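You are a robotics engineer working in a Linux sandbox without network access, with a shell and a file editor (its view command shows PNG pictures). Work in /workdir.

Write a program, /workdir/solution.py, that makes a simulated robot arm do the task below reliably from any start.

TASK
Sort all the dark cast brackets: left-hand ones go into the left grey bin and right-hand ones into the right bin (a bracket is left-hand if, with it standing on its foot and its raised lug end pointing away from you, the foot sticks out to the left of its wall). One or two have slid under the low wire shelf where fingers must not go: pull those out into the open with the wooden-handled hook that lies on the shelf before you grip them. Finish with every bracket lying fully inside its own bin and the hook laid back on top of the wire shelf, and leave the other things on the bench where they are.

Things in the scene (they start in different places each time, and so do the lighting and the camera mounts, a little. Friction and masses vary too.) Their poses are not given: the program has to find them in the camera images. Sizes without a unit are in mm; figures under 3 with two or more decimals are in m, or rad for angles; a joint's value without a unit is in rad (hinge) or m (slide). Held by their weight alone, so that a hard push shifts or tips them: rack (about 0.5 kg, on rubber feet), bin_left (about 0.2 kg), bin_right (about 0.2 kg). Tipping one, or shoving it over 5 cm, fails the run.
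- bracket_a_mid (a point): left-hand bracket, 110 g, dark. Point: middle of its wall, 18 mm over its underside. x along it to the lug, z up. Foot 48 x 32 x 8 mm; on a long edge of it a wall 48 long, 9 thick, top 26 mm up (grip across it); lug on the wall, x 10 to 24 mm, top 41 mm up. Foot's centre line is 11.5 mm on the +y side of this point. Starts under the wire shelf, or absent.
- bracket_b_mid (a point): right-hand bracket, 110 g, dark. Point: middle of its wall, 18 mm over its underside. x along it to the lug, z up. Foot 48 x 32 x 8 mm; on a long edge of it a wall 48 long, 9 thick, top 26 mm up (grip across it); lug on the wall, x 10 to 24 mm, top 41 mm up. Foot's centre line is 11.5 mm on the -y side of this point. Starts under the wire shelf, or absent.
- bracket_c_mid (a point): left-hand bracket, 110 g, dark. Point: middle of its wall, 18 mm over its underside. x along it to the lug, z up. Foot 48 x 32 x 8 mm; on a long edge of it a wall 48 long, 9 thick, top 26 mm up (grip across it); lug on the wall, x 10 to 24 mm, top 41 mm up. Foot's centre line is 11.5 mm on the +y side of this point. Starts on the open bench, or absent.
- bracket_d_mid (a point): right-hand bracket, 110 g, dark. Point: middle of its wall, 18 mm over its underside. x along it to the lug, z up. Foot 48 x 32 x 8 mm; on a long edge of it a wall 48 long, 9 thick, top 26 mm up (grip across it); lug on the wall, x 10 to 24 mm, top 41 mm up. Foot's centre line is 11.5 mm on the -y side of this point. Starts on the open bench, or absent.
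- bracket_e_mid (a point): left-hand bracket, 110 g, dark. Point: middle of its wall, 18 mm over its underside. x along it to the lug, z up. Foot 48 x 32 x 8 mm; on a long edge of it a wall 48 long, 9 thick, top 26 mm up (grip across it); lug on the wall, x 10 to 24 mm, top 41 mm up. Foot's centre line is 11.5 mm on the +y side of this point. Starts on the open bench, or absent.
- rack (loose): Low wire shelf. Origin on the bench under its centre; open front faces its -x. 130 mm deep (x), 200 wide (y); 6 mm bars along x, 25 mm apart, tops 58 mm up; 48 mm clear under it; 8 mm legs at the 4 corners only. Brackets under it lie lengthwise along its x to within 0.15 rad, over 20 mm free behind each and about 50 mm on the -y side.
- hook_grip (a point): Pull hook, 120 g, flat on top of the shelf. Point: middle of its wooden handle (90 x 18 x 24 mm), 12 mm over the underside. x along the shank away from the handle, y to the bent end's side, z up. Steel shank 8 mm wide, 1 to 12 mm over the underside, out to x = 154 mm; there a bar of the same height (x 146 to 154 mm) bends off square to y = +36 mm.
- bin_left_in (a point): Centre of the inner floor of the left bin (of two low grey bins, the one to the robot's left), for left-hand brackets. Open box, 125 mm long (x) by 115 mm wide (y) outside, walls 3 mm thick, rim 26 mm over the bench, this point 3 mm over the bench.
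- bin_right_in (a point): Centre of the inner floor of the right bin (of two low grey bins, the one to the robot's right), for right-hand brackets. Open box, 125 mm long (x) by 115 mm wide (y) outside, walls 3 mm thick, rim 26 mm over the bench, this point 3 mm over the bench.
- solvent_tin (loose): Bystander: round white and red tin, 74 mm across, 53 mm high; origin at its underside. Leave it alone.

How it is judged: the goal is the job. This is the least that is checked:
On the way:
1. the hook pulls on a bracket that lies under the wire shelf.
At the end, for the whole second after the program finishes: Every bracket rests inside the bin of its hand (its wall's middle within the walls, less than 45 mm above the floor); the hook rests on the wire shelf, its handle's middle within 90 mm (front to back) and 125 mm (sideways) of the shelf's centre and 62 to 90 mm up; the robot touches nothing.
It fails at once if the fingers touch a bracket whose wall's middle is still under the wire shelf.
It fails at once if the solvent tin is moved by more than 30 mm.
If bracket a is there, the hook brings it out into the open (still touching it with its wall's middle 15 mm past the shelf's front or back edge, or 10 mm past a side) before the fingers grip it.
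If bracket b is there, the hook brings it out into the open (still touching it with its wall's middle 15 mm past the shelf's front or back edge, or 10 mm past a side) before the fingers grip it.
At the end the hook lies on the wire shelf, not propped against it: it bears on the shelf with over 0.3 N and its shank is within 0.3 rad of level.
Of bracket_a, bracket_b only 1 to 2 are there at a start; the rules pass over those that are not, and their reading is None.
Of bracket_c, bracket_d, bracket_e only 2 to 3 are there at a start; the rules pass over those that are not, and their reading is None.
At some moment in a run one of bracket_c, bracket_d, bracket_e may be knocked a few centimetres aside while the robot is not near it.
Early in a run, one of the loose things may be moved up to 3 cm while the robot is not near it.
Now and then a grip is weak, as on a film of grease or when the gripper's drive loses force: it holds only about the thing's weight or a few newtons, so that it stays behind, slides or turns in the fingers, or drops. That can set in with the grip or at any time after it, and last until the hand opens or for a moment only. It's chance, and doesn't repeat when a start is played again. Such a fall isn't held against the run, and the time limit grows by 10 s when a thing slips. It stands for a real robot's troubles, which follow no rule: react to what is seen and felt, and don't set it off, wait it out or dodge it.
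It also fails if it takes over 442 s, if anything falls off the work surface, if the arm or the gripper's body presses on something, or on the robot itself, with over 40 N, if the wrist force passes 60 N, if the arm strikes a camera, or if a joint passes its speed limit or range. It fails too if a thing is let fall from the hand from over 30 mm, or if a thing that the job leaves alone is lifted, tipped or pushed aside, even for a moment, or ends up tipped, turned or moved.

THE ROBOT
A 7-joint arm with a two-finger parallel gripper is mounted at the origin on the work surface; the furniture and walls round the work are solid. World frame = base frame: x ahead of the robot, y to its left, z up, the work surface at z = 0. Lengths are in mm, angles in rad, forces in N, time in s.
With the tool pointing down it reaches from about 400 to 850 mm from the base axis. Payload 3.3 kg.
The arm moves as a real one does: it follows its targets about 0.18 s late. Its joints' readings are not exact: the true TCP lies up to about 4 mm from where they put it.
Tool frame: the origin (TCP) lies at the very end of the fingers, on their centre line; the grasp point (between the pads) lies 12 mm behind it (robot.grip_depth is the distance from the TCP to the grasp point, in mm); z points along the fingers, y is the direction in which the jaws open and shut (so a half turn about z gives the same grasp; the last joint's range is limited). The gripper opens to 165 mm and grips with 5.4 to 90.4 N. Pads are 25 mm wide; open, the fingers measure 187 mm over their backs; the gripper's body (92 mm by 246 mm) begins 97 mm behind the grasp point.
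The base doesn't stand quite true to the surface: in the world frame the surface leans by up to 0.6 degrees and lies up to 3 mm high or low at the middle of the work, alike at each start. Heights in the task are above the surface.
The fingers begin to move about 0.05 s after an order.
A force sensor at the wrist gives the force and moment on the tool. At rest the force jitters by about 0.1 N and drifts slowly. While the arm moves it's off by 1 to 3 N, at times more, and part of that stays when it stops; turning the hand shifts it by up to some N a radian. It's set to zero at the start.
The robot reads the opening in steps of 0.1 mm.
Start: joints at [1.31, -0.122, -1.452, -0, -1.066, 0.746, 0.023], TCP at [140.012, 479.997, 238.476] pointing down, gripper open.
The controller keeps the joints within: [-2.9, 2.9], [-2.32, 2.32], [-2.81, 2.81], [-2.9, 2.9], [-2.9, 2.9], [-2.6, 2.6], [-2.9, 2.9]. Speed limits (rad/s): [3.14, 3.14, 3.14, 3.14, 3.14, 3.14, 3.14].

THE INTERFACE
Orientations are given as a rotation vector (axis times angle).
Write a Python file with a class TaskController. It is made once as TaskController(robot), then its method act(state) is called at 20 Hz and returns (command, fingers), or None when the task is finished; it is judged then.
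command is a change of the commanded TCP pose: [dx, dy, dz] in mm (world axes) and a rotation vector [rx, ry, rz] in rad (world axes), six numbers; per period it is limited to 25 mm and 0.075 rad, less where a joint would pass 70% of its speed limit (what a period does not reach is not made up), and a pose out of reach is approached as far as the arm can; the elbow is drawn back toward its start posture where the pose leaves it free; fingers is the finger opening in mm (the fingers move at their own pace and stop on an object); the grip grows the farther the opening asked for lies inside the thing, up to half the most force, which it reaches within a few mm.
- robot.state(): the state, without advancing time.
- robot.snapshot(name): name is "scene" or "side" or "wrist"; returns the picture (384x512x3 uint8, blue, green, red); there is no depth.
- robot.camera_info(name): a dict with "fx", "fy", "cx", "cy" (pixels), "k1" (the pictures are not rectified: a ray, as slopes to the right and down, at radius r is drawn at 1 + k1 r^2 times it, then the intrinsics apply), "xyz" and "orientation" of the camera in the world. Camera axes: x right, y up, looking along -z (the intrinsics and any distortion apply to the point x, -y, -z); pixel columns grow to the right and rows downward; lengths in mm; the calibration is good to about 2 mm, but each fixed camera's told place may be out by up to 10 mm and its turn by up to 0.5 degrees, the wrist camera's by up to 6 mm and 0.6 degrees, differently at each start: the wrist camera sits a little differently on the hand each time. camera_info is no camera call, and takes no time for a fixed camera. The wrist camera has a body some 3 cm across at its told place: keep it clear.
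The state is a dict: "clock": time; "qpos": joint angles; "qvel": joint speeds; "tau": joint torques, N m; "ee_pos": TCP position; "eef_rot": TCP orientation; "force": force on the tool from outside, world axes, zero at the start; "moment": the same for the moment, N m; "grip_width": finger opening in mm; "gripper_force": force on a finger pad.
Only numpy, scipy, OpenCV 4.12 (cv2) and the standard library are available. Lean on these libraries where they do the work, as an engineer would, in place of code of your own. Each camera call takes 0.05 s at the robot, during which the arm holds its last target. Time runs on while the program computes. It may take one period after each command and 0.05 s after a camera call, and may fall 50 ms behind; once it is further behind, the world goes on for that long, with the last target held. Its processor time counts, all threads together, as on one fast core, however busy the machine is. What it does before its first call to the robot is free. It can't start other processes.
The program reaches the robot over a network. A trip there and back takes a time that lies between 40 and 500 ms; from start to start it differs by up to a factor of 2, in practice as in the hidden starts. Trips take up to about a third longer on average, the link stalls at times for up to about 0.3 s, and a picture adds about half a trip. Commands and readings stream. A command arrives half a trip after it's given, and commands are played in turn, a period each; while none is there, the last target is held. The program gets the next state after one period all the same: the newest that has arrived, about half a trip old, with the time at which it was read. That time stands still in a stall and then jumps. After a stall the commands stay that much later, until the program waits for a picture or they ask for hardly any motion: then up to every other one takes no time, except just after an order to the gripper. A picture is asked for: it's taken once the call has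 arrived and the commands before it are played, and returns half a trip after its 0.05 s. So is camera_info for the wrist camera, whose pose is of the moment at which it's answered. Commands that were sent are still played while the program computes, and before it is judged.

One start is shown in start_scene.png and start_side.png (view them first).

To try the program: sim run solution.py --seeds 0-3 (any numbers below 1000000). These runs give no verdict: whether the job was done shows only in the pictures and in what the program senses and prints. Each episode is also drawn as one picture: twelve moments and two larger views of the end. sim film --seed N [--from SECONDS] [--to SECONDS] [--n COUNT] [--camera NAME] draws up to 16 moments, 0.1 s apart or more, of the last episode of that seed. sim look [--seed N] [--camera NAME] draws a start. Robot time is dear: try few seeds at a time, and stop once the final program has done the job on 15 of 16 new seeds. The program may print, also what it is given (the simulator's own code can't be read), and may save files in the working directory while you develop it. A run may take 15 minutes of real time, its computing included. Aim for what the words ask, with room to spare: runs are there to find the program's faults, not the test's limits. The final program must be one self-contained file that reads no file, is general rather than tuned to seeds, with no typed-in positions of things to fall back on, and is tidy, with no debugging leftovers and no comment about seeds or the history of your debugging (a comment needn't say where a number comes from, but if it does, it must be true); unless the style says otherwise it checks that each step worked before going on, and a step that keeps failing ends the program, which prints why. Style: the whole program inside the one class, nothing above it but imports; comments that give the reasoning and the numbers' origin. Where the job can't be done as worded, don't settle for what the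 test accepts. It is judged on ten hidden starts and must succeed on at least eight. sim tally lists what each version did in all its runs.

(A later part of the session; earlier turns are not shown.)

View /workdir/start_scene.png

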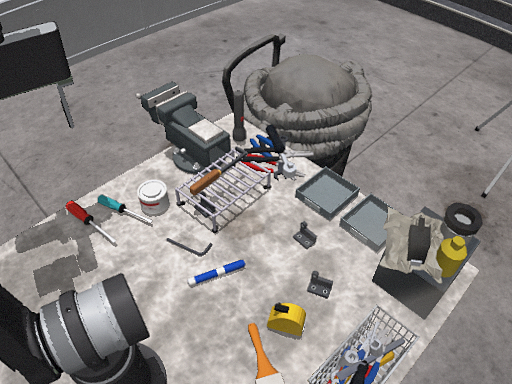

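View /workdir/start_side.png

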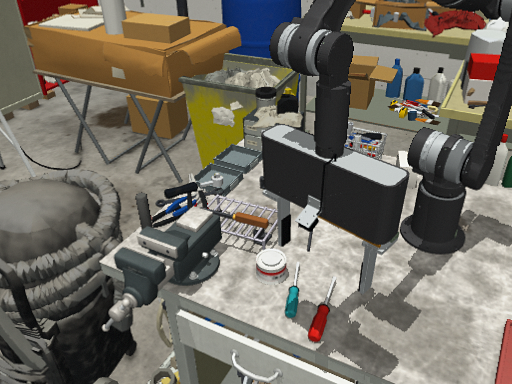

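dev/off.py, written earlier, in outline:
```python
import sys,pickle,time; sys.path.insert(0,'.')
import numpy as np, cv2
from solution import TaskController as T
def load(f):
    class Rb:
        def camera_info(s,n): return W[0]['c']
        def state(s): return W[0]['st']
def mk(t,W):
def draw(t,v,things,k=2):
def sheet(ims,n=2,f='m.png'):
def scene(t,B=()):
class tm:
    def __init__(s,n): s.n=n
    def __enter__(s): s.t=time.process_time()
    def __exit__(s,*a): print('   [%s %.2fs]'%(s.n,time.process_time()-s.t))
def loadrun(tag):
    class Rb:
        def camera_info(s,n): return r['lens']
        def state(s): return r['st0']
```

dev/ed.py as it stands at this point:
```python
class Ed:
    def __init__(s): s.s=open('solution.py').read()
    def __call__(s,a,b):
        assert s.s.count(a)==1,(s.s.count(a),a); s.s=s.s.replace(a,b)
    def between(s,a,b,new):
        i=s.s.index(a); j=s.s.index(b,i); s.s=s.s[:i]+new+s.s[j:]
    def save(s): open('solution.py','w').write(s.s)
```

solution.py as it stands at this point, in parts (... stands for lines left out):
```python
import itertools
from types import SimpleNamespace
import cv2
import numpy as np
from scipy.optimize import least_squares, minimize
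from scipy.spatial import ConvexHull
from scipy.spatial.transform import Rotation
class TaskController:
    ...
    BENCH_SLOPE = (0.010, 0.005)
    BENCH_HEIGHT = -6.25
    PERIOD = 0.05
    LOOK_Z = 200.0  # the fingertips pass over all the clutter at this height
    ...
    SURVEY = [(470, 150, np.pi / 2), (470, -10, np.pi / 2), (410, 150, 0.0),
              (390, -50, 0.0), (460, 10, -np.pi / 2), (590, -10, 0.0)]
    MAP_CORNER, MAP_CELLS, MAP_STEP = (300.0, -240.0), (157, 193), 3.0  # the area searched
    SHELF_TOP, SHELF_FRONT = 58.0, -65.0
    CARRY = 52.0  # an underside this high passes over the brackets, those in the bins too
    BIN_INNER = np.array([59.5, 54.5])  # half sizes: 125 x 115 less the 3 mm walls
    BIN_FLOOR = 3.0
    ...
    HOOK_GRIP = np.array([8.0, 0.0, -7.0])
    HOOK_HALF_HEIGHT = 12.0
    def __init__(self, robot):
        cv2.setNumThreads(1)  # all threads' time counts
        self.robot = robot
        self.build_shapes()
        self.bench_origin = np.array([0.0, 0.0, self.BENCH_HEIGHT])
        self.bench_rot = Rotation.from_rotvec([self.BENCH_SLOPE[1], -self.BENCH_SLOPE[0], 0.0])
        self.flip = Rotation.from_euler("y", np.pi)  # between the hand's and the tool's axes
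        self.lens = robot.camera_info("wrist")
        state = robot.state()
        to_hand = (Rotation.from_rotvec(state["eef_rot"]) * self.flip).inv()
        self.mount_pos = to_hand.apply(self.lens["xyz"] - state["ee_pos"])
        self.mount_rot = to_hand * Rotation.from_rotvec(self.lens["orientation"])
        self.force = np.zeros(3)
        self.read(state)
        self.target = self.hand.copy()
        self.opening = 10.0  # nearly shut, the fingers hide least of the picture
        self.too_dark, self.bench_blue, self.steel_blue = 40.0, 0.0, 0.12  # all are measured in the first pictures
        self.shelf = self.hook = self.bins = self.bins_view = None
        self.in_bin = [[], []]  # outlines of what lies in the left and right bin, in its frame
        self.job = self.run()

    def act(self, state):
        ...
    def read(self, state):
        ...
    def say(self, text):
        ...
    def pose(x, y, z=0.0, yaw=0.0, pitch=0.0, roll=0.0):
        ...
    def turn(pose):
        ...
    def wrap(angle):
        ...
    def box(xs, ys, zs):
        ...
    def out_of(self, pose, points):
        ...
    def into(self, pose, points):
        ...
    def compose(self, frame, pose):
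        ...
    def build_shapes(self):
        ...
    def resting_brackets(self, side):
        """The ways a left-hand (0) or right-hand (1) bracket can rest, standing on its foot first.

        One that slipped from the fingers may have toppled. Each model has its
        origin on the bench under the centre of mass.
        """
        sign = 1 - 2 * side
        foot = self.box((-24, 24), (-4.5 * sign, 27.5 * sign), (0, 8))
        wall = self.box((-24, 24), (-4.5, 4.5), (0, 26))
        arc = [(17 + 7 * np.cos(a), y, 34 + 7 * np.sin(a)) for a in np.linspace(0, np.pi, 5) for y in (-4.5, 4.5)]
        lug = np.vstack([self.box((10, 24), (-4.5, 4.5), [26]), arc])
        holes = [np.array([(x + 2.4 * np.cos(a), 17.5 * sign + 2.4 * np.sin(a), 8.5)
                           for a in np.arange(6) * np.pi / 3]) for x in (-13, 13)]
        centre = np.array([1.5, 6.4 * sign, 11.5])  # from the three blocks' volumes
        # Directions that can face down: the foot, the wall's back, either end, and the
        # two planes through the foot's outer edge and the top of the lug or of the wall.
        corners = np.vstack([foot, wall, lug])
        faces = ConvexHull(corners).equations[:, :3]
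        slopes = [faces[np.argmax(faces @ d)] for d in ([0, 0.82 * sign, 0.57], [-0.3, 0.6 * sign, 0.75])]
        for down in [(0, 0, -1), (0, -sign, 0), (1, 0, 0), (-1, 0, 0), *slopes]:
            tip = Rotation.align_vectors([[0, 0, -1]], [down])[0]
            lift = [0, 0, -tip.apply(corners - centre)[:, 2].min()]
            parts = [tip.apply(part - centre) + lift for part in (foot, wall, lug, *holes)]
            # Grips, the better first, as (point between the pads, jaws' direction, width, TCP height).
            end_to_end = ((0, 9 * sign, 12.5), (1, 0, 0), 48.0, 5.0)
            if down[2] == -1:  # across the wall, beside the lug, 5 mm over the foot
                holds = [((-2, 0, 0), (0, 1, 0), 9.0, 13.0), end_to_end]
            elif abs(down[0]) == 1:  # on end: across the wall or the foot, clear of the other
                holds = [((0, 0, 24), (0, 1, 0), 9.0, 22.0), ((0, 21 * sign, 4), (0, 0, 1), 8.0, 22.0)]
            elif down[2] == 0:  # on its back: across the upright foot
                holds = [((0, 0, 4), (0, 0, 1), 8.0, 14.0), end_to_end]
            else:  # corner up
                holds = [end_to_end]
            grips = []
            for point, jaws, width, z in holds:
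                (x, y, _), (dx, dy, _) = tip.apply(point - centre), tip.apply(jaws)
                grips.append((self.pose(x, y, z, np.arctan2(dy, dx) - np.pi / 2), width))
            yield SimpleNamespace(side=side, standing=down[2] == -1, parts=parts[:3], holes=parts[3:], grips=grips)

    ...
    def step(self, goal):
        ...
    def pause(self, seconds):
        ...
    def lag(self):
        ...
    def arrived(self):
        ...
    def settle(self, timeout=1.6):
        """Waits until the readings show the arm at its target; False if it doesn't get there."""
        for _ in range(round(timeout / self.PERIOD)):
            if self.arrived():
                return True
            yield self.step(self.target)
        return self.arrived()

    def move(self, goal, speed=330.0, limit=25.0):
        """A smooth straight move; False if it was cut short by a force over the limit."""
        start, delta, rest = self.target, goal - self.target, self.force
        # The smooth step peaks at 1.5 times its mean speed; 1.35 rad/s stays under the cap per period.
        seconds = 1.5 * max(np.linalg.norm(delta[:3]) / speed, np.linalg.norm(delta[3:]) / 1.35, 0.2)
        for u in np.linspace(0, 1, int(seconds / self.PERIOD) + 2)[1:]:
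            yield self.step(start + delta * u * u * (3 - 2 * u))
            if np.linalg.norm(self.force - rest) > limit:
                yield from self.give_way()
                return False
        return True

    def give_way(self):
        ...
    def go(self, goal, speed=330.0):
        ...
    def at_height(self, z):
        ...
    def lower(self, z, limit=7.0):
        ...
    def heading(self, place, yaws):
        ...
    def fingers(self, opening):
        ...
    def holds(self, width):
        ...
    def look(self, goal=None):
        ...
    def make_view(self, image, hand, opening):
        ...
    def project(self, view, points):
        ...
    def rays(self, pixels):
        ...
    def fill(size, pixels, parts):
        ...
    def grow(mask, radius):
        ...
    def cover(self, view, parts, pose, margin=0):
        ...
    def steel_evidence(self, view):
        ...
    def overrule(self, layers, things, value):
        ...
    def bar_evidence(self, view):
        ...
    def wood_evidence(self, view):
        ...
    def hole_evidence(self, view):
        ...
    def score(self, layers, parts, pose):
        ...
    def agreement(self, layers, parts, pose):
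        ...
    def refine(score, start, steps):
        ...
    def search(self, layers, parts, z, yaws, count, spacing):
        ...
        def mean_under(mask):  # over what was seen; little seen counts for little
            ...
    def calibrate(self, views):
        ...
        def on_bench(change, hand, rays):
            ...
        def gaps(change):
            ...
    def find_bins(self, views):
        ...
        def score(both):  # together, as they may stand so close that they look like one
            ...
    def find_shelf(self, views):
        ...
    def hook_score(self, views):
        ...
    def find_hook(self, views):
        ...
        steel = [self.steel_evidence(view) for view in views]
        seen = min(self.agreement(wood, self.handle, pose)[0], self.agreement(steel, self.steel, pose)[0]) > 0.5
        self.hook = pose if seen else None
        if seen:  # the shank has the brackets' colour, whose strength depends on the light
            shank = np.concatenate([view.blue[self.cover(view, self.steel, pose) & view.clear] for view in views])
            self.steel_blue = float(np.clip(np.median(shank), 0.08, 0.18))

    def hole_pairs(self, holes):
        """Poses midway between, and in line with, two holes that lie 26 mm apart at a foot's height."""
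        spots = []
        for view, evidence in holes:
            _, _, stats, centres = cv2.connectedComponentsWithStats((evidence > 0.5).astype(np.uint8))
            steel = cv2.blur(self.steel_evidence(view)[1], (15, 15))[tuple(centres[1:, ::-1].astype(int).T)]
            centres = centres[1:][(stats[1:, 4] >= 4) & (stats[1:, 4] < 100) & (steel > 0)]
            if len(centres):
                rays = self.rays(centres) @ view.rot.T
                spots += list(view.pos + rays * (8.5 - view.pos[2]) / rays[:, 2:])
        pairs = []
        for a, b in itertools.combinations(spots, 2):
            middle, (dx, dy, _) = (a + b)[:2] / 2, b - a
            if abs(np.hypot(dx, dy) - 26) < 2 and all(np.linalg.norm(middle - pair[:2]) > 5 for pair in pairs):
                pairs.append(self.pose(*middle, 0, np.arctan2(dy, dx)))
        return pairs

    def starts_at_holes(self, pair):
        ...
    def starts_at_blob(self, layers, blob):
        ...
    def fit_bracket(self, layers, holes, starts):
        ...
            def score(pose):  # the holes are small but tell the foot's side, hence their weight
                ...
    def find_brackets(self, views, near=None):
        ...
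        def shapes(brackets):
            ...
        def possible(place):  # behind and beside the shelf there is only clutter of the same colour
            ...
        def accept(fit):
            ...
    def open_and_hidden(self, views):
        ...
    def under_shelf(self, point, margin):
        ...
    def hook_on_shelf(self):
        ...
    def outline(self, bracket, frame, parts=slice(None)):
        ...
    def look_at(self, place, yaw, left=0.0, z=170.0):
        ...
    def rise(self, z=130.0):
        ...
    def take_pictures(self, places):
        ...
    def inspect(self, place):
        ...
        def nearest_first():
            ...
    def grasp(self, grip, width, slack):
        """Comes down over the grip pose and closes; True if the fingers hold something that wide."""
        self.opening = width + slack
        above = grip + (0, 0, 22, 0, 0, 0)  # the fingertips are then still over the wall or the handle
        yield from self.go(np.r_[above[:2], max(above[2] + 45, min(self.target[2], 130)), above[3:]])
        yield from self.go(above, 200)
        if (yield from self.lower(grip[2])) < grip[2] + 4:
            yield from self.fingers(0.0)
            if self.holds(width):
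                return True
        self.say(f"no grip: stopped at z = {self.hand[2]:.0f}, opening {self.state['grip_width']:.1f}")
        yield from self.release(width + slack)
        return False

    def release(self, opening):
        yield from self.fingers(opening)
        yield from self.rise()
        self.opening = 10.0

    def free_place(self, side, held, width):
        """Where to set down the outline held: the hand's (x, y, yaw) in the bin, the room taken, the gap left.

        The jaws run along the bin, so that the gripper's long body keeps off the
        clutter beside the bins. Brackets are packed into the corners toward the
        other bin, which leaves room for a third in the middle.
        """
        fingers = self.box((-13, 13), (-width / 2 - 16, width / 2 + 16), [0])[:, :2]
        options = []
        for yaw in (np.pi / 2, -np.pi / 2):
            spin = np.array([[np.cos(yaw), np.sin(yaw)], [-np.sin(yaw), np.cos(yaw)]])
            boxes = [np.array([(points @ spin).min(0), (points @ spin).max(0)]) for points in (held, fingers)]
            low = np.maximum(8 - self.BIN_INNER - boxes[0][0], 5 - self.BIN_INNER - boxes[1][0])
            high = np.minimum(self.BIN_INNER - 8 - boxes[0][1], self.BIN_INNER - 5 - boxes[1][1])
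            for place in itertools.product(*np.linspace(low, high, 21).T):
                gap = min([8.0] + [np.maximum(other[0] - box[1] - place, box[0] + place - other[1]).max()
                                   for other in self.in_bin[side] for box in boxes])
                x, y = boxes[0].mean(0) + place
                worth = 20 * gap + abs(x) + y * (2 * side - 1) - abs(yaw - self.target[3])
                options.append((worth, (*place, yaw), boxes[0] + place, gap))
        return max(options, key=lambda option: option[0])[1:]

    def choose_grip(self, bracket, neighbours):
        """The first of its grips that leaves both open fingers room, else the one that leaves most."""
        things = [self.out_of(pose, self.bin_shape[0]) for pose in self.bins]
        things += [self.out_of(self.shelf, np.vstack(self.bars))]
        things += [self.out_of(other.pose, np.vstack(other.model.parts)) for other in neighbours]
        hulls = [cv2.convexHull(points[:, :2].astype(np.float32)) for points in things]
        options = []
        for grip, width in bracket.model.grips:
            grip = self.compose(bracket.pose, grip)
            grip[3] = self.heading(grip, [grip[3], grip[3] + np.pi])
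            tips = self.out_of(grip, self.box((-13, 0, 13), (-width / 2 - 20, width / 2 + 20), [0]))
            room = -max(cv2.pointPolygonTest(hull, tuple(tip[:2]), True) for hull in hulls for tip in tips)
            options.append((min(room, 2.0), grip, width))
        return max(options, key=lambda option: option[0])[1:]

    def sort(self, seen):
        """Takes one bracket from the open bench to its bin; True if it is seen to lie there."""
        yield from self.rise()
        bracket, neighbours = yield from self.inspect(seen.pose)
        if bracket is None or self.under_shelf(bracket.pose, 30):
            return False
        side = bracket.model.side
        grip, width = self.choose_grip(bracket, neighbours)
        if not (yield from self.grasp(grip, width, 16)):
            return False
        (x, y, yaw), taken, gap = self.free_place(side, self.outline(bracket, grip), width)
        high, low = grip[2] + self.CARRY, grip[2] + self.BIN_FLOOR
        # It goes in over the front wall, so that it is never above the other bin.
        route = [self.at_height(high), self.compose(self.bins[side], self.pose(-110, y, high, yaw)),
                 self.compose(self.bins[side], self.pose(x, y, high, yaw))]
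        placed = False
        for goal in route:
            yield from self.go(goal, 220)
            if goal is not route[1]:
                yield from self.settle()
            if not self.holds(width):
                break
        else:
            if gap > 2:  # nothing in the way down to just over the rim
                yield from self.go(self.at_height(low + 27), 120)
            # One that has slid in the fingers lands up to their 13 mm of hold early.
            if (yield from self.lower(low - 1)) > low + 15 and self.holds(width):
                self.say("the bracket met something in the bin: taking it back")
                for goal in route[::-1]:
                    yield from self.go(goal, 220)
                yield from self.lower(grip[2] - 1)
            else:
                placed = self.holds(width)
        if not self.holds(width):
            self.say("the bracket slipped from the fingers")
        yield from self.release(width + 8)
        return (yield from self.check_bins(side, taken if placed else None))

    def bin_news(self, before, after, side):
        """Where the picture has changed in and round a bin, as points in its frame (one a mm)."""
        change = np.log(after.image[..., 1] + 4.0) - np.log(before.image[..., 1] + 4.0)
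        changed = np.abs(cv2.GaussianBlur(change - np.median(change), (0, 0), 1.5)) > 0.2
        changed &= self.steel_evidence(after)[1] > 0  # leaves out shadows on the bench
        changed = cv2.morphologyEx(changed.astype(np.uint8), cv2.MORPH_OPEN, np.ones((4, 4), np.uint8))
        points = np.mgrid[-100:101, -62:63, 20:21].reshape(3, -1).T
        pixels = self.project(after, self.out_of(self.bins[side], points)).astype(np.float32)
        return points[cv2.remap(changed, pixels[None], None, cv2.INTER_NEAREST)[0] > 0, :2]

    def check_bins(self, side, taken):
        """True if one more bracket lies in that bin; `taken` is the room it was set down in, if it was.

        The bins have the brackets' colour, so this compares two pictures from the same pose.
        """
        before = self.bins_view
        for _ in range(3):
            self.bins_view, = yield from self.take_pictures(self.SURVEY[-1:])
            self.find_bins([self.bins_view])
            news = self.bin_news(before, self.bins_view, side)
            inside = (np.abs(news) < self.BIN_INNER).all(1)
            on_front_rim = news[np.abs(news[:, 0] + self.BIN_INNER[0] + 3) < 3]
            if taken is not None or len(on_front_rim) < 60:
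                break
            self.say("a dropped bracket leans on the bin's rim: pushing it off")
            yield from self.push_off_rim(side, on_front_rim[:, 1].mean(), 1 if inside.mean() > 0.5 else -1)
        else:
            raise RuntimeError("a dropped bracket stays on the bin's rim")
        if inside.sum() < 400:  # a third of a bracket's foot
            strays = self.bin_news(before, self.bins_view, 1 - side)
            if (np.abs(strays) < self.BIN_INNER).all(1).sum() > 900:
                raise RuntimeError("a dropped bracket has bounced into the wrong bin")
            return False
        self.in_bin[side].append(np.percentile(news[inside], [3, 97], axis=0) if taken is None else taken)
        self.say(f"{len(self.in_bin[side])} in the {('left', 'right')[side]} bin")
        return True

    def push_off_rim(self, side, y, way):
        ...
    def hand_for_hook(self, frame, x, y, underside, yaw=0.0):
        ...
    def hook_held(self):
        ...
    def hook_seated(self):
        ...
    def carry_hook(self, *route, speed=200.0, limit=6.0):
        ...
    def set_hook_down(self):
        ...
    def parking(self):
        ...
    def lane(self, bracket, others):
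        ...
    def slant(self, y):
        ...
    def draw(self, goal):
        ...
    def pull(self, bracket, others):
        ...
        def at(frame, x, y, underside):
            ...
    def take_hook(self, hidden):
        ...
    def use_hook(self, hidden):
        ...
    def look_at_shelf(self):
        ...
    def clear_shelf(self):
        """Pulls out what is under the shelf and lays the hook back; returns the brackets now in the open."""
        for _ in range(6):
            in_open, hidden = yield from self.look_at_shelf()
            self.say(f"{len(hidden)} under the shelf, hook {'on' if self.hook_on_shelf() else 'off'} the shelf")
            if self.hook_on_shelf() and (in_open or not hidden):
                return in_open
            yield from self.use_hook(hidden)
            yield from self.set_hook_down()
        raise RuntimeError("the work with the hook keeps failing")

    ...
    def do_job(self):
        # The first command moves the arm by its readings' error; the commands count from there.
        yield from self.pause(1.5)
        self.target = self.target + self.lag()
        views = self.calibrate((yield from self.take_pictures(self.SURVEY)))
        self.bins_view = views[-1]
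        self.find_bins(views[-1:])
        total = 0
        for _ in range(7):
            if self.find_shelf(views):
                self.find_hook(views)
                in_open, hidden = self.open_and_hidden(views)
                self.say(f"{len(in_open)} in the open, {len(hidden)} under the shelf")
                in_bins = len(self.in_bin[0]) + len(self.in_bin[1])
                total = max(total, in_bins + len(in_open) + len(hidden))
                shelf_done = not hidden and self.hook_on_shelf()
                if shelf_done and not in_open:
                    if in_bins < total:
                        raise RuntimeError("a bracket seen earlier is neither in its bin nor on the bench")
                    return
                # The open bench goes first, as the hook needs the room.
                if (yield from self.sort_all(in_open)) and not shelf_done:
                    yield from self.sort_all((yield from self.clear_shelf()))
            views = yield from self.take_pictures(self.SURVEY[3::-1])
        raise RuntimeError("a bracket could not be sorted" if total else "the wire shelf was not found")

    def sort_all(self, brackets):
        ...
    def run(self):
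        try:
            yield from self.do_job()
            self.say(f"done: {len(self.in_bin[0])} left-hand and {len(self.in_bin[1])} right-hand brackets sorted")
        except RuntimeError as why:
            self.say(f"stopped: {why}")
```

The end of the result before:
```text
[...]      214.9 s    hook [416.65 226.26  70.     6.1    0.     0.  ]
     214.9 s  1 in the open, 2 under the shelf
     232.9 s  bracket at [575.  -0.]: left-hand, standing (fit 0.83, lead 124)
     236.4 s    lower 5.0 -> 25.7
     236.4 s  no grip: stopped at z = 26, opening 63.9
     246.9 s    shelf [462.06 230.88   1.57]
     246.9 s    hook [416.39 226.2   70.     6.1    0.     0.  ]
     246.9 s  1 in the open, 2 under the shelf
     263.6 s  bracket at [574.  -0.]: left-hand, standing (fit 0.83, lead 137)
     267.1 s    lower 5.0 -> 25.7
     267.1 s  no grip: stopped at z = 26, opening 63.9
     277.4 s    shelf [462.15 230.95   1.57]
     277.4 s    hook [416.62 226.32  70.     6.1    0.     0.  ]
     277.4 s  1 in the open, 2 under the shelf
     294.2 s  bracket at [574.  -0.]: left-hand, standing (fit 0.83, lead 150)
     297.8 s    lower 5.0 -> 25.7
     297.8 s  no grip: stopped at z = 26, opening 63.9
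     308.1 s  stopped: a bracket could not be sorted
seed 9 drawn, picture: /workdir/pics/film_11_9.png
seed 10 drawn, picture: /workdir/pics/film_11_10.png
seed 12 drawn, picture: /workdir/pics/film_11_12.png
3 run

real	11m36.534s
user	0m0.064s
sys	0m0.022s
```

```bash
cd /workdir; sim film --seed 9 --from 100 --to 106 --n 8 --camera wrist;  sim film --seed 9 --from 100 --to 106 --n 8 --camera side; sim film --seed 12 --from 43 --to 54 --n 12 --camera wrist; python3 - <<'E'
import sys; sys.path.insert(0,'dev')
from off import *
t,V,r=loadrun('1470')
for l in r['log'][::4]:
    if 102<l[0]<106: print('%.1f'%l[0],l[1][:4],l[2][2],l[3],l[8]*1000,'%.1f %.1f'%(l[4],l[5]))
A=[draw(t,v,[(t.bin_shape,b,(0,255,0)) for b in v.d['bins'] or []],1) for v in V if abs(v.hand[0]-590)<2][:4]; print(V[12].d['bins'])
t,V,r=loadrun('22820')
for l in r['log'][::5]:
    if 44<l[0]<53: print('%.1f'%l[0],l[1][:4],l[3],l[8]*1000,'%.1f %.1f'%(l[4],l[5]))
A+=[draw(t,v,[(t.bin_shape,b,(0,255,0)) for b in v.d['bins'] or []],1) for v in V if abs(v.hand[0]-590)<2][:3]+[draw(t,v,[],1) for v in V if 93<v.t<110]
sheet(A,4)
E
```

View /workdir/m.png

```text
picture: /workdir/pics/part_4_9.png
picture: /workdir/pics/part_5_9.png
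picture: /workdir/pics/part_6_12.png
102.1 [627.16  14.21  65.05  -1.64] 65.0 [-0.92  0.06 -1.38] [ -7.93   3.52 -13.67] 8.8 45.2
102.3 [627.51  14.53  65.18  -1.64] 56.34110787172012 [-1.31  0.26 -1.39] [  5.68  11.63 -22.22] 8.8 45.2
102.5 [626.97  16.02  65.15  -1.64] 43.0 [-1.52  0.17 -1.6 ] [  4.89  12.48 -21.1 ] 8.8 45.2
102.7 [627.19  15.96  65.05  -1.64] 43.0 [-1.19  0.21 -1.12] [  2.23   9.98 -23.57] 8.8 45.2
102.9 [629.54  15.48  60.47  -1.64] 43.0 [-1.36  0.22 -0.47] [  0.84  -6.69 -17.06] 8.8 45.2
103.1 [628.77  14.58  49.3   -1.64] 43.0 [-2.35 -1.18 13.19] [307.68 261.5   -6.7 ] 8.8 45.3
103.3 [629.48  14.78  49.01  -1.63] 43.0 [-4.15  0.35 19.45] [644.31 994.29  63.68] 8.8 45.5
103.5 [629.58  14.9   49.02  -1.63] 43.0 [-4.55 -0.4  19.33] [ 430.5  1095.26   79.56] 8.8 45.5
103.7 [629.6   14.88  49.01  -1.63] 43.0 [-4.99 -0.32 19.57] [ 479.99 1176.38   90.3 ] 8.8 45.5
103.9 [629.62  14.88  49.01  -1.63] 43.0 [-5.1  -0.28 19.63] [ 474.16 1218.51   94.93] 8.8 45.5
104.1 [629.62  14.88  48.99  -1.63] 43.0 [-5.1  -0.32 19.93] [ 465.22 1205.45   93.41] 8.8 45.5
104.3 [629.61  14.87  48.97  -1.63] 43.0 [-5.06 -0.49 20.37] [ 469.03 1186.31   91.  ] 8.8 45.5
104.5 [629.6   14.86  48.96  -1.63] 43.0 [-4.87 -0.52 20.45] [ 481.96 1185.16   96.14] 8.8 45.5
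104.7 [629.6   14.86  48.94  -1.63] 43.0 [-4.84 -0.36 20.81] [ 484.99 1175.39   92.98] 8.8 45.6
104.9 [629.59  14.85  48.93  -1.63] 43.0 [-4.86 -0.47 21.02] [ 497.26 1162.85   84.55] 8.8 45.6
105.1 [629.58  14.84  48.91  -1.63] 43.0 [-4.77 -0.38 21.29] [ 499.45 1156.09   87.13] 8.8 45.6
105.3 [629.58  14.83  48.9   -1.63] 43.0 [-4.63 -0.48 21.53] [ 514.39 1140.55   83.44] 8.8 45.6
105.5 [629.57  14.82  48.89  -1.63] 43.0 [-4.75 -0.42 21.65] [ 513.17 1136.77   84.51] 8.8 45.6
105.7 [629.56  14.81  48.88  -1.63] 47.36151603498542 [-4.66 -0.43 21.79] [ 519.67 1130.65   86.72] 8.8 45.6
105.9 [629.56  14.81  48.87  -1.63] 63.78134110787172 [-4.73 -0.37 21.89] [ 520.85 1124.8    84.75] 8.8 45.6
[array([653.  ,  37.61,   0.  ,  -0.07,   0.  ,   0.  ]), array([646.64, -95.7 ,   0.  ,  -0.04,   0.  ,   0.  ])]
44.0 [436.53  57.15  57.9   -0.44] [-0.17  0.03  0.56] [-14.72  17.63  -5.95] 8.8 45.1
44.3 [434.2   57.74  64.32  -0.43] [ 0.04  0.08 -1.28] [-30.09  53.12  -7.69] 8.8 45.1
44.6 [434.68  56.83  64.77  -0.44] [ 0.    0.26 -0.99] [-27.49  41.7  -16.77] 8.6 45.2
44.8 [435.01  56.55  64.99  -0.44] [ 0.19  0.46 -0.96] [-21.21  46.35  -4.44] 8.6 45.2
45.1 [435.68  56.01  65.43  -0.44] [ 0.    0.74 -1.57] [17.71 93.74 39.18] 8.6 45.2
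45.3 [446.61  42.08  66.    -0.56] [-1.1   0.04 -0.48] [25.04 99.03 -7.96] 8.6 45.2
45.5 [466.15  16.49  66.08  -0.78] [ 2.59  1.46 -1.72] [ 3.73 77.49 -6.48] 8.6 45.2
45.8 [495.84 -22.83  66.15  -1.11] [ 0.13  0.13 -1.16] [-18.29  55.36 -15.4 ] 8.6 45.2
46.1 [521.42 -58.2   66.09  -1.4 ] [ 2.31 -0.94 -2.32] [ 11.37  28.64 -28.02] 8.6 45.2
46.3 [534.54 -75.03  66.01  -1.54] [ 0.76 -0.64 -0.47] [-81.44  32.56 -28.19] 8.6 45.2
46.5 [544.65 -76.7   65.53  -1.56] [ 0.23 -0.17 -0.97] [ -7.45 105.79  -5.92] 8.6 45.2
46.8 [588.73 -75.99  65.59  -1.57] [-0.2   0.83 -0.2 ] [-1.38 79.56 -6.47] 8.6 45.2
47.1 [643.75 -73.81  65.3   -1.56] [ 1.36 -0.34 -1.41] [ -13.93 -120.33  -22.06] 8.6 45.2
47.3 [667.55 -73.69  64.86  -1.56] [ 0.59  0.52 -1.52] [  0.22  -2.39 -10.28] 8.6 45.2
47.6 [668.93 -73.82  65.11  -1.56] [ 0.16  0.11 -0.9 ] [-0.69 49.51 -8.37] 8.6 45.2
47.8 [668.5  -73.78  65.2   -1.56] [ 0.02  0.05 -0.98] [ 6.67 62.41 -4.95] 8.6 45.2
48.0 [669.33 -73.96  65.13  -1.56] [ 0.11  0.35 -0.98] [ -0.06  56.56 -14.03] 8.6 45.2
48.3 [669.25 -74.46  65.04  -1.56] [ 0.13  0.22 -1.08] [  0.59  55.5  -10.75] 8.6 45.2
48.6 [669.33 -74.64  64.92  -1.56] [ 0.05  0.22 -0.77] [  6.85  79.15 -11.14] 8.6 45.2
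48.8 [670.56 -74.88  55.55  -1.56] [ 1.2   0.66 -0.76] [  3.18  51.6  -13.83] 8.6 45.2
49.1 [669.14 -74.81  43.69  -1.56] [ 0.04  0.41 -1.34] [  7.18  57.2  -12.29] 8.6 45.2
49.3 [669.47 -74.85  43.32  -1.56] [ 0.34  0.16 -0.92] [-1.14 63.8  -9.1 ] 8.6 45.2
49.5 [669.66 -74.87  43.15  -1.56] [ 0.26  0.36 -0.96] [  0.56  58.89 -17.05] 8.6 45.2
49.8 [668.72 -74.8   38.79  -1.56] [ 0.04  0.42 -1.12] [  5.04  73.11 -15.53] 8.6 45.2
50.1 [669.21 -74.86  38.27  -1.56] [ 0.12  0.1  -0.94] [  3.81  57.55 -11.24] 8.6 45.2
50.3 [669.14 -74.87  34.97  -1.56] [ 0.54  0.05 -1.13] [ -0.19  57.51 -12.26] 8.6 45.2
50.6 [669.2  -74.89  33.42  -1.56] [ 0.19  0.3  -1.03] [-0.7  57.16 -9.53] 8.6 45.2
50.8 [669.26 -74.91  31.19  -1.56] [ 0.23  0.02 -0.85] [ 9.04 58.72 -9.68] 8.6 45.2
51.1 [669.15 -74.74  28.63  -1.56] [ 0.26  0.03 -1.06] [ 2.74 60.4  -7.49] 8.6 45.2
51.3 [669.35 -74.69  27.39  -1.56] [ 0.21 -0.21 -0.57] [ 3.   62.46 -8.81] 8.6 45.2
51.6 [669.17 -74.67  24.14  -1.56] [ 0.21  0.27 -0.95] [  2.84  50.57 -14.44] 8.6 45.2
51.8 [669.29 -74.69  22.91  -1.56] [ 0.22  0.06 -0.87] [  1.53  49.97 -19.44] 8.6 45.2
52.1 [669.87 -74.92  22.04  -1.56] [-2.12  0.19  9.42] [240.62 543.82  39.6 ] 8.6 45.2
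52.3 [670.57 -75.01  21.88  -1.56] [-2.3   0.11 13.1 ] [324.73 659.51  50.31] 8.6 45.2
52.6 [671.29 -74.9   20.97  -1.56] [0.23 0.33 0.9 ] [ -5.83  41.71 -10.41] 16.1 0.0
52.8 [669.39 -74.71  20.82  -1.56] [0.17 0.19 0.41] [-7.95 47.16 -7.31] 17.0 0.0
```

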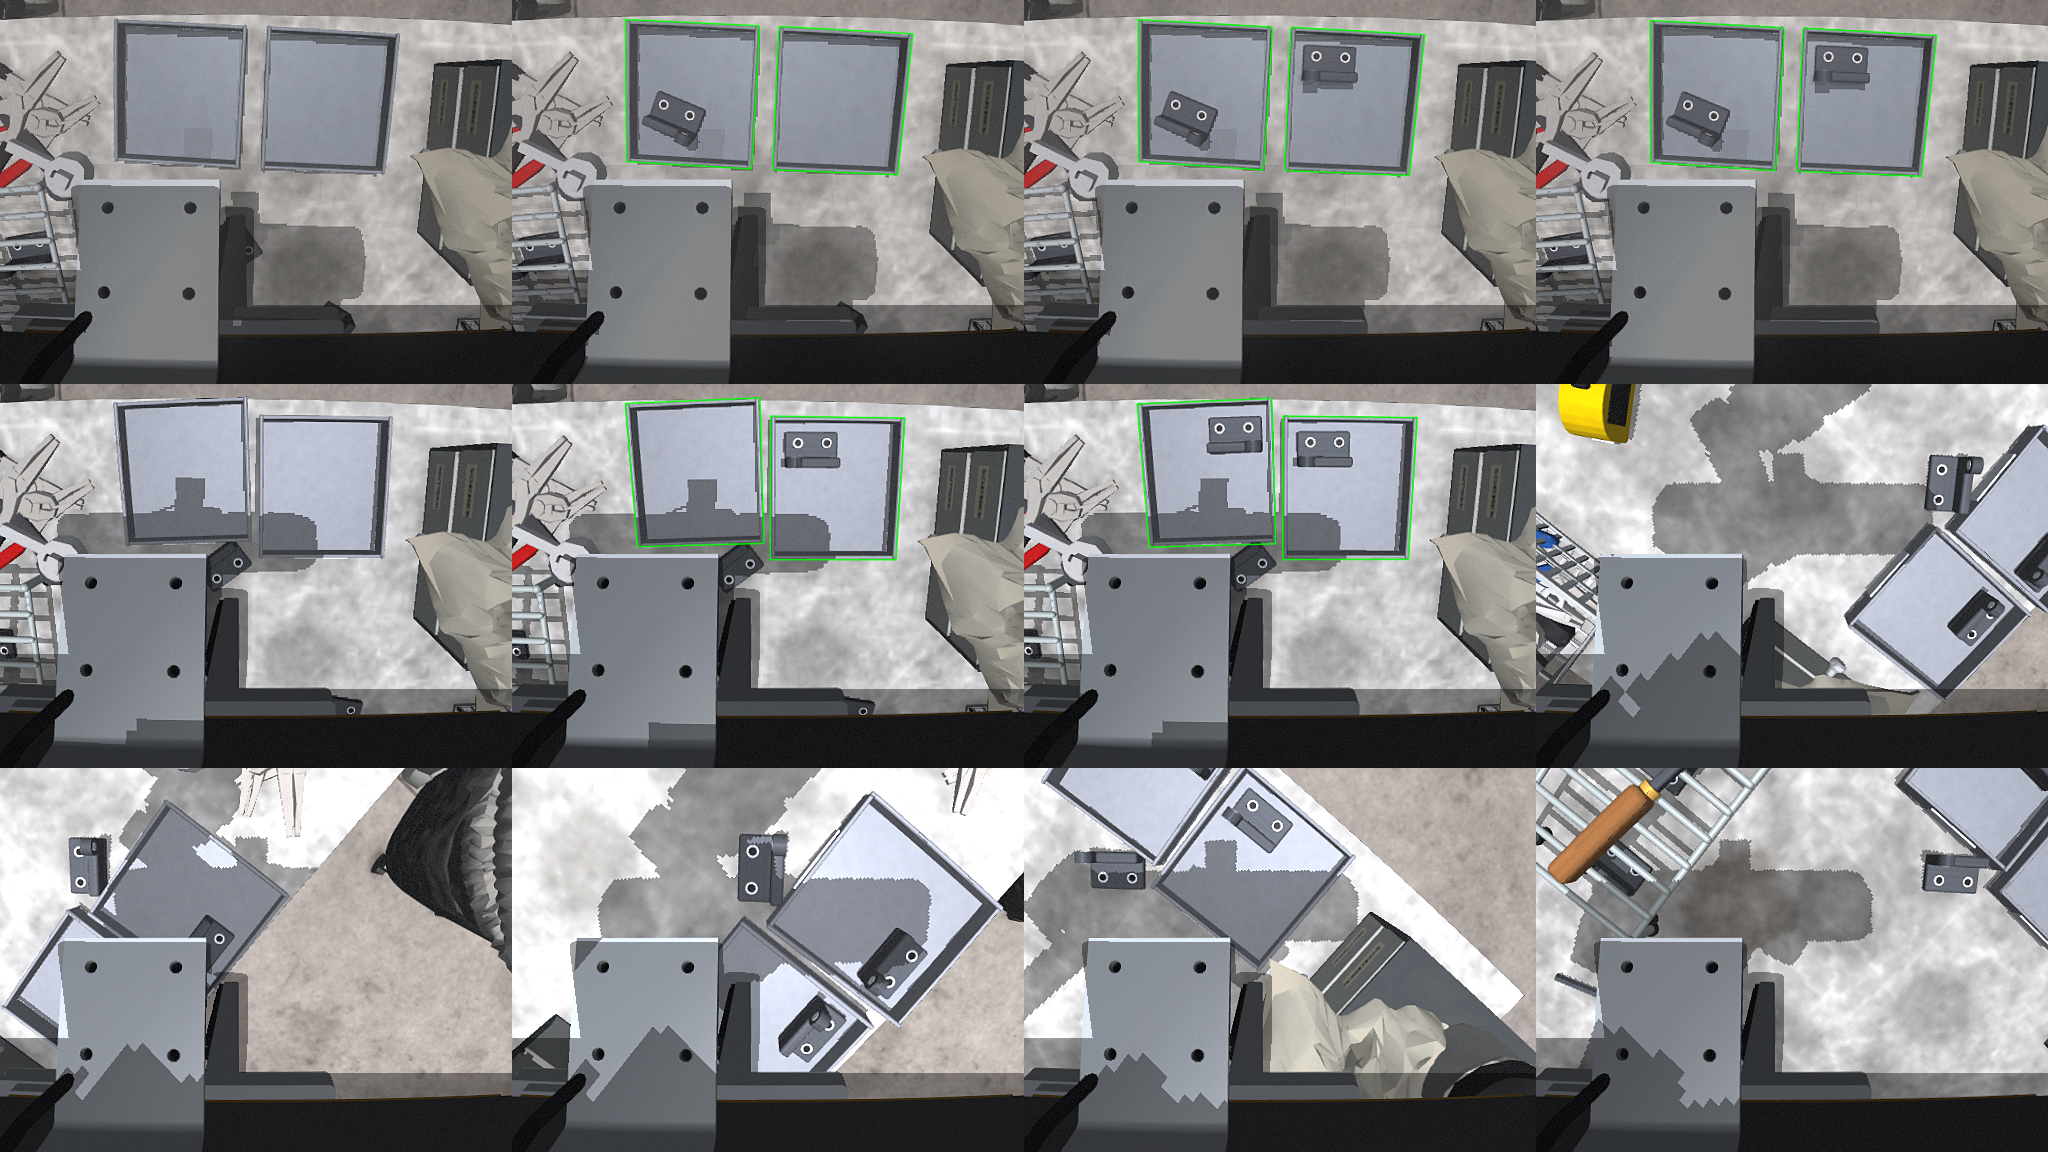

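```bash
cd /workdir; python3 - <<'E'
import sys; sys.path.insert(0,'dev')
from ed import Ed
rep=Ed()
rep('''            if np.linalg.norm(self.force - rest) > limit:
''','''            if np.linalg.norm(self.force - rest) > limit and np.linalg.norm(self.force) > np.linalg.norm(rest):
''')
rep('''False if it was cut short by a force over the limit."""''','''False if it was cut short by a new force over the limit."""''')
rep('''        self.in_bin = [[], []]  # outlines of what lies in the left and right bin, in its frame
''','''        self.sorted = [0, 0]  # counts for the left and the right bin
        self.standing_in_bins, self.lying_in_bins = [], []  # poses of what takes up room there
        self.blocked = []  # grips at which the fingers landed on something
''')
rep('''            if down[2] == -1:  # across the wall, beside the lug, 5 mm over the foot
                holds = [((-2, 0, 0), (0, 1, 0), 9.0, 13.0), end_to_end]
''','''            if down[2] == -1:  # across the wall 5 mm over the foot, or across the lug over a bin's rim
                holds = [((-2, 0, 0), (0, 1, 0), 9.0, 13.0), ((15, 0, 0), (0, 1, 0), 9.0, 28.5), end_to_end]
''')
rep("def hole_pairs(self, holes):","def hole_pairs(self, holes, z=8.5):")
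rep("that lie 26 mm apart at a foot's height.","that lie 26 mm apart at height z.")
rep("(8.5 - view.pos[2])","(z - view.pos[2])")
rep('''        self.say(f"no grip: stopped at z = {self.hand[2]:.0f}, opening {self.state['grip_width']:.1f}")
''','''        else:
            self.blocked.append(grip)
        self.say(f"no grip: stopped at z = {self.hand[2]:.0f}, opening {self.state['grip_width']:.1f}")
''')
rep.between("    def free_place","    def sort(",'''    def free_place(self, side, held, width):
        """The hand's pose in the bin's frame for setting down the outline that it holds.

        The jaws run along the bin, so that the gripper's long body keeps off the
        clutter beside the bins. Brackets are packed 8 mm from the walls into the corners
        toward the other bin, which leaves room for a third in the middle.
        """
        xs, ys = np.linspace(held.min(0), held.max(0), 5).T
        body = self.box(xs, ys, [0])
        fingers = self.box((-10, 0, 10), (-width / 2 - 13, width / 2 + 13), [0])  # may come 3 mm nearer
        places = self.box(np.arange(-50, 51), np.arange(-45, 46), [0])
        options = []
        for yaw in (np.pi / 2, -np.pi / 2):
            points = places[:, None] + self.out_of(self.pose(0, 0, 0, yaw), np.vstack([body, fingers]))
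            to_wall = (self.BIN_INNER - np.abs(points[..., :2])).min((1, 2))
            gap = np.minimum(to_wall, 8.0)
            for other in self.standing_in_bins + self.lying_in_bins:
                # Whichever way round it stands, a bracket is within 24 x 22 mm of its holes' middle.
                local = self.into(other, self.out_of(self.bins[side], points))[..., :2]
                gap = np.minimum(gap, (np.abs(local) - (24, 22)).max(2).min(1) + 3)
            x, y, _ = points[:, :len(body)].mean(1).T
            worth = 20 * gap + np.abs(x) + y * (2 * side - 1) - abs(yaw - self.target[3]) - 1e4 * (to_wall < 4)
            options.append((worth.max(), self.pose(*places[np.argmax(worth)], yaw)))
        return max(options, key=lambda option: option[0])[1]

    def choose_grip(self, bracket, neighbours):
        """The first of its grips that leaves both open fingers room, else the one that leaves most."""
        things = [self.out_of(pose, self.bin_shape[0]) for pose in self.bins]
        things += [self.out_of(self.shelf, np.vstack(self.bars))]
        things += [self.out_of(other.pose, part) for other in neighbours for part in other.model.parts]
        options = []
        for grip, width in bracket.model.grips:
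            grip = self.compose(bracket.pose, grip)
            grip[3] = self.heading(grip, [grip[3], grip[3] + np.pi])
            hulls = [cv2.convexHull(points[:, :2].astype(np.float32))
                     for points in things if points[:, 2].max() > grip[2] - 2]
            tips = self.out_of(grip, self.box((-13, 0, 13), np.outer((-1, 1), width / 2 + np.array([8, 20])).flat, [0]))
            room = -max(cv2.pointPolygonTest(hull, tuple(tip[:2]), True) for hull in hulls for tip in tips)
            failures = sum(np.linalg.norm(grip[:3] - tried[:3]) < 6 for tried in self.blocked)
            options.append((min(room, 4.0) - 50 * failures, grip, width))
        return max(options, key=lambda option: option[0])[1:]

''')
rep.between("        (x, y, yaw), taken, gap","    def bin_news",'''        place = self.free_place(side, self.outline(bracket, grip), width)
        high, low = grip[2] + self.CARRY, grip[2] + self.BIN_FLOOR
        # It goes in over the front wall, so that it is never above the other bin.
        route = [self.at_height(high), self.compose(self.bins[side], np.r_[-110, place[1], high, place[3:]]),
                 self.compose(self.bins[side], place + (0, 0, high, 0, 0, 0))]
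        for goal in route:
            yield from self.go(goal, 220)
            if goal is not route[1]:
                yield from self.settle()
            if not self.holds(width):
                break
        else:
            # One that has slid in the fingers lands up to their 13 mm of hold early.
            if (yield from self.lower(low - 1)) > low + 15 and self.holds(width):
                self.say("the bracket met something in the bin: taking it back")
                for goal in route[::-1]:
                    yield from self.go(goal, 220)
                yield from self.lower(grip[2] - 1)
                yield from self.release(width + 8)
                yield from self.look_at_bins()
                return False
        dropped = not self.holds(width)
        if dropped:
            self.say("the bracket slipped from the fingers")
        yield from self.release(width + 8)
        return (yield from self.check_bins(side, dropped))

    def look_at_bins(self):
        self.bins_view, = yield from self.take_pictures(self.SURVEY[-1:])
        self.find_bins([self.bins_view])
        pairs = self.hole_pairs([self.hole_evidence(self.bins_view)], 8.5 + self.BIN_FLOOR)
        self.standing_in_bins = [pair for pair in pairs for pose in self.bins
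                                 if (np.abs(self.into(pose, pair[:3])[:2]) < self.BIN_INNER).all()]

''')
rep.between("    def check_bins","            news = ",'''    def check_bins(self, side, dropped):
        """True if one more bracket lies in that bin.

        The bins have the brackets' colour, so this compares two pictures from the same pose.
        """
        before, standing = self.bins_view, len(self.standing_in_bins)
        for _ in range(3):
            yield from self.look_at_bins()
''')
rep("if taken is not None or len(on_front_rim) < 60:","if not dropped or len(on_front_rim) < 60:")
rep.between("        self.in_bin[side].append","        return True\n\n    def push_off",'''        if len(self.standing_in_bins) <= standing:  # it doesn't show its holes
            self.lying_in_bins.append(self.compose(self.bins[side], self.pose(*np.median(news[inside], axis=0))))
        self.sorted[side] += 1
        self.say(f"{self.sorted[side]} in the {('left', 'right')[side]} bin")
''')
rep('''        """Pulls out what is under the shelf and lays the hook back; returns the brackets now in the open."""''','''        """Pulls out what is under the shelf and lays the hook back, unless a bracket in the open is in the way.

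        Returns the brackets now in the open, and whether the shelf is clear.
        """''')
rep("                return in_open\n","                return in_open, not hidden\n")
rep('''                in_bins = len(self.in_bin[0]) + len(self.in_bin[1])
                total = max(total, in_bins + len''','''                total = max(total, sum(self.sorted) + len''')
rep("if in_bins < total","if sum(self.sorted) < total")
rep('''                if (yield from self.sort_all(in_open)) and not shelf_done:
                    yield from self.sort_all((yield from self.clear_shelf()))
''','''                while (yield from self.sort_all(in_open)) and not shelf_done:
                    in_open, shelf_done = yield from self.clear_shelf()
''')
rep("{len(self.in_bin[0])} left-hand and {len(self.in_bin[1])}","{self.sorted[0]} left-hand and {self.sorted[1]}")
rep.save()
from off import *
t,V,r=loadrun('5829')
for l in r['log'][::6]:
    if 144<l[0]<159: print('%.1f'%l[0],l[1][:4],l[3],'%.1f %.1f'%(l[4],l[5]))
for tag in ('1470','5829','22820','1382','5353','6212'):
    t,V,r=loadrun(tag)
    for v in [v for v in V if abs(v.hand[0]-590)<2][1:6]:
        t.find_bins([v]); P=t.hole_pairs([t.hole_evidence(v)],11.5); t.standing_in_bins=[p for p in P if p[0]>600]
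        m=t.bracket_models[0]; b=type('B',(),dict(pose=np.zeros(6),model=m)); t0=time.process_time()
        print(tag,[p[:2].round().tolist() for p in P],[t.free_place(s,t.outline(b,m.grips[0][0]),9)[[0,1,3]] for s in (0,1)],'%.2f'%(time.process_time()-t0))
E
```

```text
144.1 [437.36 213.97  66.25   0.11] [ 0.33  0.04 -0.01] 37.9 0.0
144.4 [437.34 213.97  63.6    0.11] [ 0.13 -0.33 -0.07] 37.9 0.0
144.7 [437.4  214.    63.06   0.11] [ 0.2  -0.15  0.17] 37.9 0.0
145.0 [437.46 213.92  63.04   0.12] [ 0.15 -0.25  0.37] 17.8 45.2
145.3 [437.46 213.9   63.04   0.11] [ 0.07 -0.28  0.44] 17.9 21.3
145.6 [437.49 213.91  63.03   0.11] [-0.03 -0.07  0.89] 17.9 21.3
145.9 [436.37 213.28  68.07   0.11] [-0.01  0.17 -1.66] 17.9 21.3
146.2 [437.29 213.73  83.74   0.11] [ 0.11 -0.49 -0.84] 17.8 45.2
146.9 [437.43 213.8   85.01   0.11] [ 0.2  -0.11 -1.23] 17.8 45.2
147.2 [437.44 213.81  85.04   0.11] [ 0.26 -0.17 -1.5 ] 17.8 45.2
147.6 [438.01 203.95  86.71   0.11] [ 0.05  0.36 -1.34] 17.8 45.2
147.9 [430.43 165.26  85.41   0.09] [ 0.08  0.07 -2.79] 17.8 45.2
148.2 [423.56 115.88  85.4    0.06] [ 0.12 -1.38  0.26] 17.8 45.2
148.5 [415.35  57.88  85.45   0.03] [-0.52  0.21 -1.56] 17.8 45.2
148.8 [408.66  11.15  85.43   0.  ] [-0.22  0.22 -1.93] 17.8 45.2
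149.1 [405.49 -10.85  85.14  -0.  ] [-0.01 -0.84 -1.01] 17.8 45.2
149.4 [406.19 -12.21  82.74   0.09] [ 0.23  0.33 -0.87] 17.8 45.2
149.7 [414.77 -12.08  77.14   0.36] [ 0.2  -0.41 -0.89] 17.8 45.2
150.0 [427.89 -11.71  70.46   0.74] [ 0.12 -0.01 -0.91] 17.8 45.2
150.2 [441.09 -10.93  63.74   1.12] [ 0.6  -1.17 -0.66] 17.8 45.2
150.6 [451.87  -9.89  58.24   1.43] [ 0.11 -1.24 -1.35] 17.8 45.2
150.9 [459.82  -9.99  56.92   1.57] [-0.37 -0.62 -1.09] 17.8 45.2
152.2 [460.01 -10.54  56.99   1.57] [ 0.03 -0.33 -1.06] 17.8 45.2
152.5 [462.57 -10.73  54.62   1.57] [ 0.09 -0.77  0.14] 17.8 45.2
152.8 [459.51 -10.84  32.73   1.57] [ 0.68 -0.76 -1.31] 17.8 45.2
153.1 [459.82 -10.94  17.81   1.57] [-0.01 -0.43 -0.97] 17.8 45.2
153.4 [460.2  -10.95  17.22   1.57] [ 0.01 -0.46 -0.98] 17.8 45.2
153.7 [460.28 -10.86  15.07   1.57] [ 0.2  -0.69 -0.74] 17.8 45.2
154.0 [460.2  -10.76  12.64   1.57] [-0.34 -0.85  2.34] 17.8 45.2
154.3 [460.26 -11.37   8.97   1.57] [-0.46 -0.53  3.64] 17.8 45.2
154.6 [460.34 -11.44   7.12   1.57] [-0.23 -1.31  3.77] 17.8 45.2
154.9 [460.62 -11.09   5.81   1.57] [-2.23 -2.03 12.39] 17.8 45.2
155.2 [460.63 -11.08   5.81   1.57] [-2.24 -2.08 12.37] 17.8 45.2
155.5 [458.15 -10.65  11.18   1.57] [-0.51 -0.62 -0.39] 17.8 45.2
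155.8 [460.43  -7.51  13.77   1.57] [-0.03 -0.57 -0.41] 17.8 45.2
156.1 [459.97  -9.97   8.34   1.57] [-0.07 -0.61 -0.57] 17.8 45.2
156.4 [459.51 -10.78   7.06   1.57] [-0.05 -0.64 -0.5 ] 17.8 45.2
156.7 [459.65 -10.8    6.22   1.57] [-0.13 -0.96  2.14] 17.8 45.2
157.0 [459.71 -10.83   5.84   1.57] [-2.49 -0.69 10.3 ] 17.8 45.2
157.3 [459.72 -10.83   5.84   1.57] [-2.45 -0.75 10.87] 17.8 45.2
157.6 [459.71 -10.83   5.84   1.57] [-2.64 -0.71 10.67] 17.8 45.2
157.9 [459.71 -10.83   5.84   1.57] [-2.49 -0.8  10.87] 17.8 45.2
158.2 [459.79 -10.86   5.8    1.57] [-2.04  0.17  3.31] 18.1 0.6
158.5 [459.53 -10.93   3.75   1.56] [-1.42 -0.2  -0.04] 39.9 0.0
158.8 [459.6  -11.03   3.71   1.57] [ 0.03 -0.2   0.23] 40.0 0.0
1470 [[640.0, 53.0]] [array([ 24.  , -20.  ,  -1.57]), array([-24.  ,  20.  ,   1.57])] 0.26
1470 [[687.0, -76.0], [640.0, 53.0]] [array([ 24.  , -20.  ,  -1.57]), array([-24.  ,  20.  ,   1.57])] 0.41
1470 [[688.0, -76.0], [640.0, 53.0]] [array([ 24.  , -20.  ,  -1.57]), array([-24.  ,  20.  ,   1.57])] 0.34
1470 [[688.0, -76.0], [640.0, 53.0]] [array([ 24.  , -20.  ,  -1.57]), array([-24.  ,  20.  ,   1.57])] 0.33
1470 [[688.0, -76.0], [640.0, 53.0]] [array([ 24.  , -20.  ,  -1.57]), array([-24.  ,  20.  ,   1.57])] 0.32
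5829 [[612.0, 8.0], [489.0, 208.0]] [array([ 24.  , -20.  ,  -1.57]), array([-24.  ,  20.  ,   1.57])] 0.20
5829 [[694.0, 3.0], [612.0, 7.0], [488.0, 208.0]] [array([-12.  ,  14.  ,  -1.57]), array([-24.  ,  20.  ,   1.57])] 0.33
5829 [[694.0, 3.0], [612.0, 8.0], [606.0, -83.0], [488.0, 208.0]] [array([11.  , 13.  ,  1.57]), array([24.  , 24.  , -1.57])] 0.44
22820 [[686.0, -75.0], [567.0, -9.0]] [array([-24.  , -24.  ,   1.57]), array([-24.  ,  20.  ,   1.57])] 0.19
22820 [[698.0, 6.0], [687.0, -75.0], [567.0, -9.0]] [array([-24.  , -24.  ,   1.57]), array([-24.  ,  20.  ,   1.57])] 0.30
1382 [[617.0, 12.0]] [array([ 24.  , -20.  ,  -1.57]), array([-24.  ,  20.  ,   1.57])] 0.19
1382 [[699.0, 12.0], [617.0, 11.0]] [array([-12.  ,  13.  ,  -1.57]), array([-24.  ,  20.  ,   1.57])] 0.32
1382 [[699.0, 13.0], [693.0, -75.0], [617.0, 12.0]] [array([-27.  ,  24.  ,   1.57]), array([-24.  ,  20.  ,   1.57])] 0.42
1382 [[699.0, 13.0], [694.0, -75.0], [617.0, 12.0], [611.0, -76.0]] [array([-27.  ,  24.  ,   1.57]), array([ 10.  , -17.  ,   1.57])] 0.54
1382 [[699.0, 12.0], [694.0, -75.0], [665.0, 51.0], [617.0, 11.0], [611.0, -76.0]] [array([-28.  ,  17.  ,   1.57]), array([ 11.  , -17.  ,   1.57])] 0.66
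5353 [[609.0, -84.0], [490.0, 218.0]] [array([-24.  , -24.  ,   1.57]), array([24.  , 24.  , -1.57])] 0.20
5353 [[616.0, 20.0], [609.0, -84.0], [490.0, 219.0]] [array([ 24.  , -20.  ,  -1.57]), array([24.  , 24.  , -1.57])] 0.34
5353 [[696.0, 15.0], [614.0, 19.0], [608.0, -84.0], [488.0, 218.0]] [array([-12.  ,  14.  ,  -1.57]), array([24.  , 24.  , -1.57])] 0.45
5353 [[698.0, 16.0], [663.0, 57.0], [615.0, 21.0], [609.0, -83.0]] [array([-28.  ,  17.  ,   1.57]), array([24.  , 24.  , -1.57])] 0.60
5353 [[697.0, 15.0], [690.0, -81.0], [663.0, 55.0], [615.0, 20.0], [609.0, -84.0]] [array([-28.  ,  16.  ,   1.57]), array([-27.  , -28.  ,   1.57])] 0.67
6212 [[700.0, 9.0]] [array([-24.  , -24.  ,   1.57]), array([-24.  ,  20.  ,   1.57])] 0.21
6212 [[700.0, 9.0], [618.0, 5.0]] [array([-26.  ,  23.  ,   1.57]), array([-24.  ,  20.  ,   1.57])] 0.29
6212 [[700.0, 9.0], [665.0, 47.0], [618.0, 5.0]] [array([-28.  ,  14.  ,   1.57]), array([-24.  ,  20.  ,   1.57])] 0.44
```

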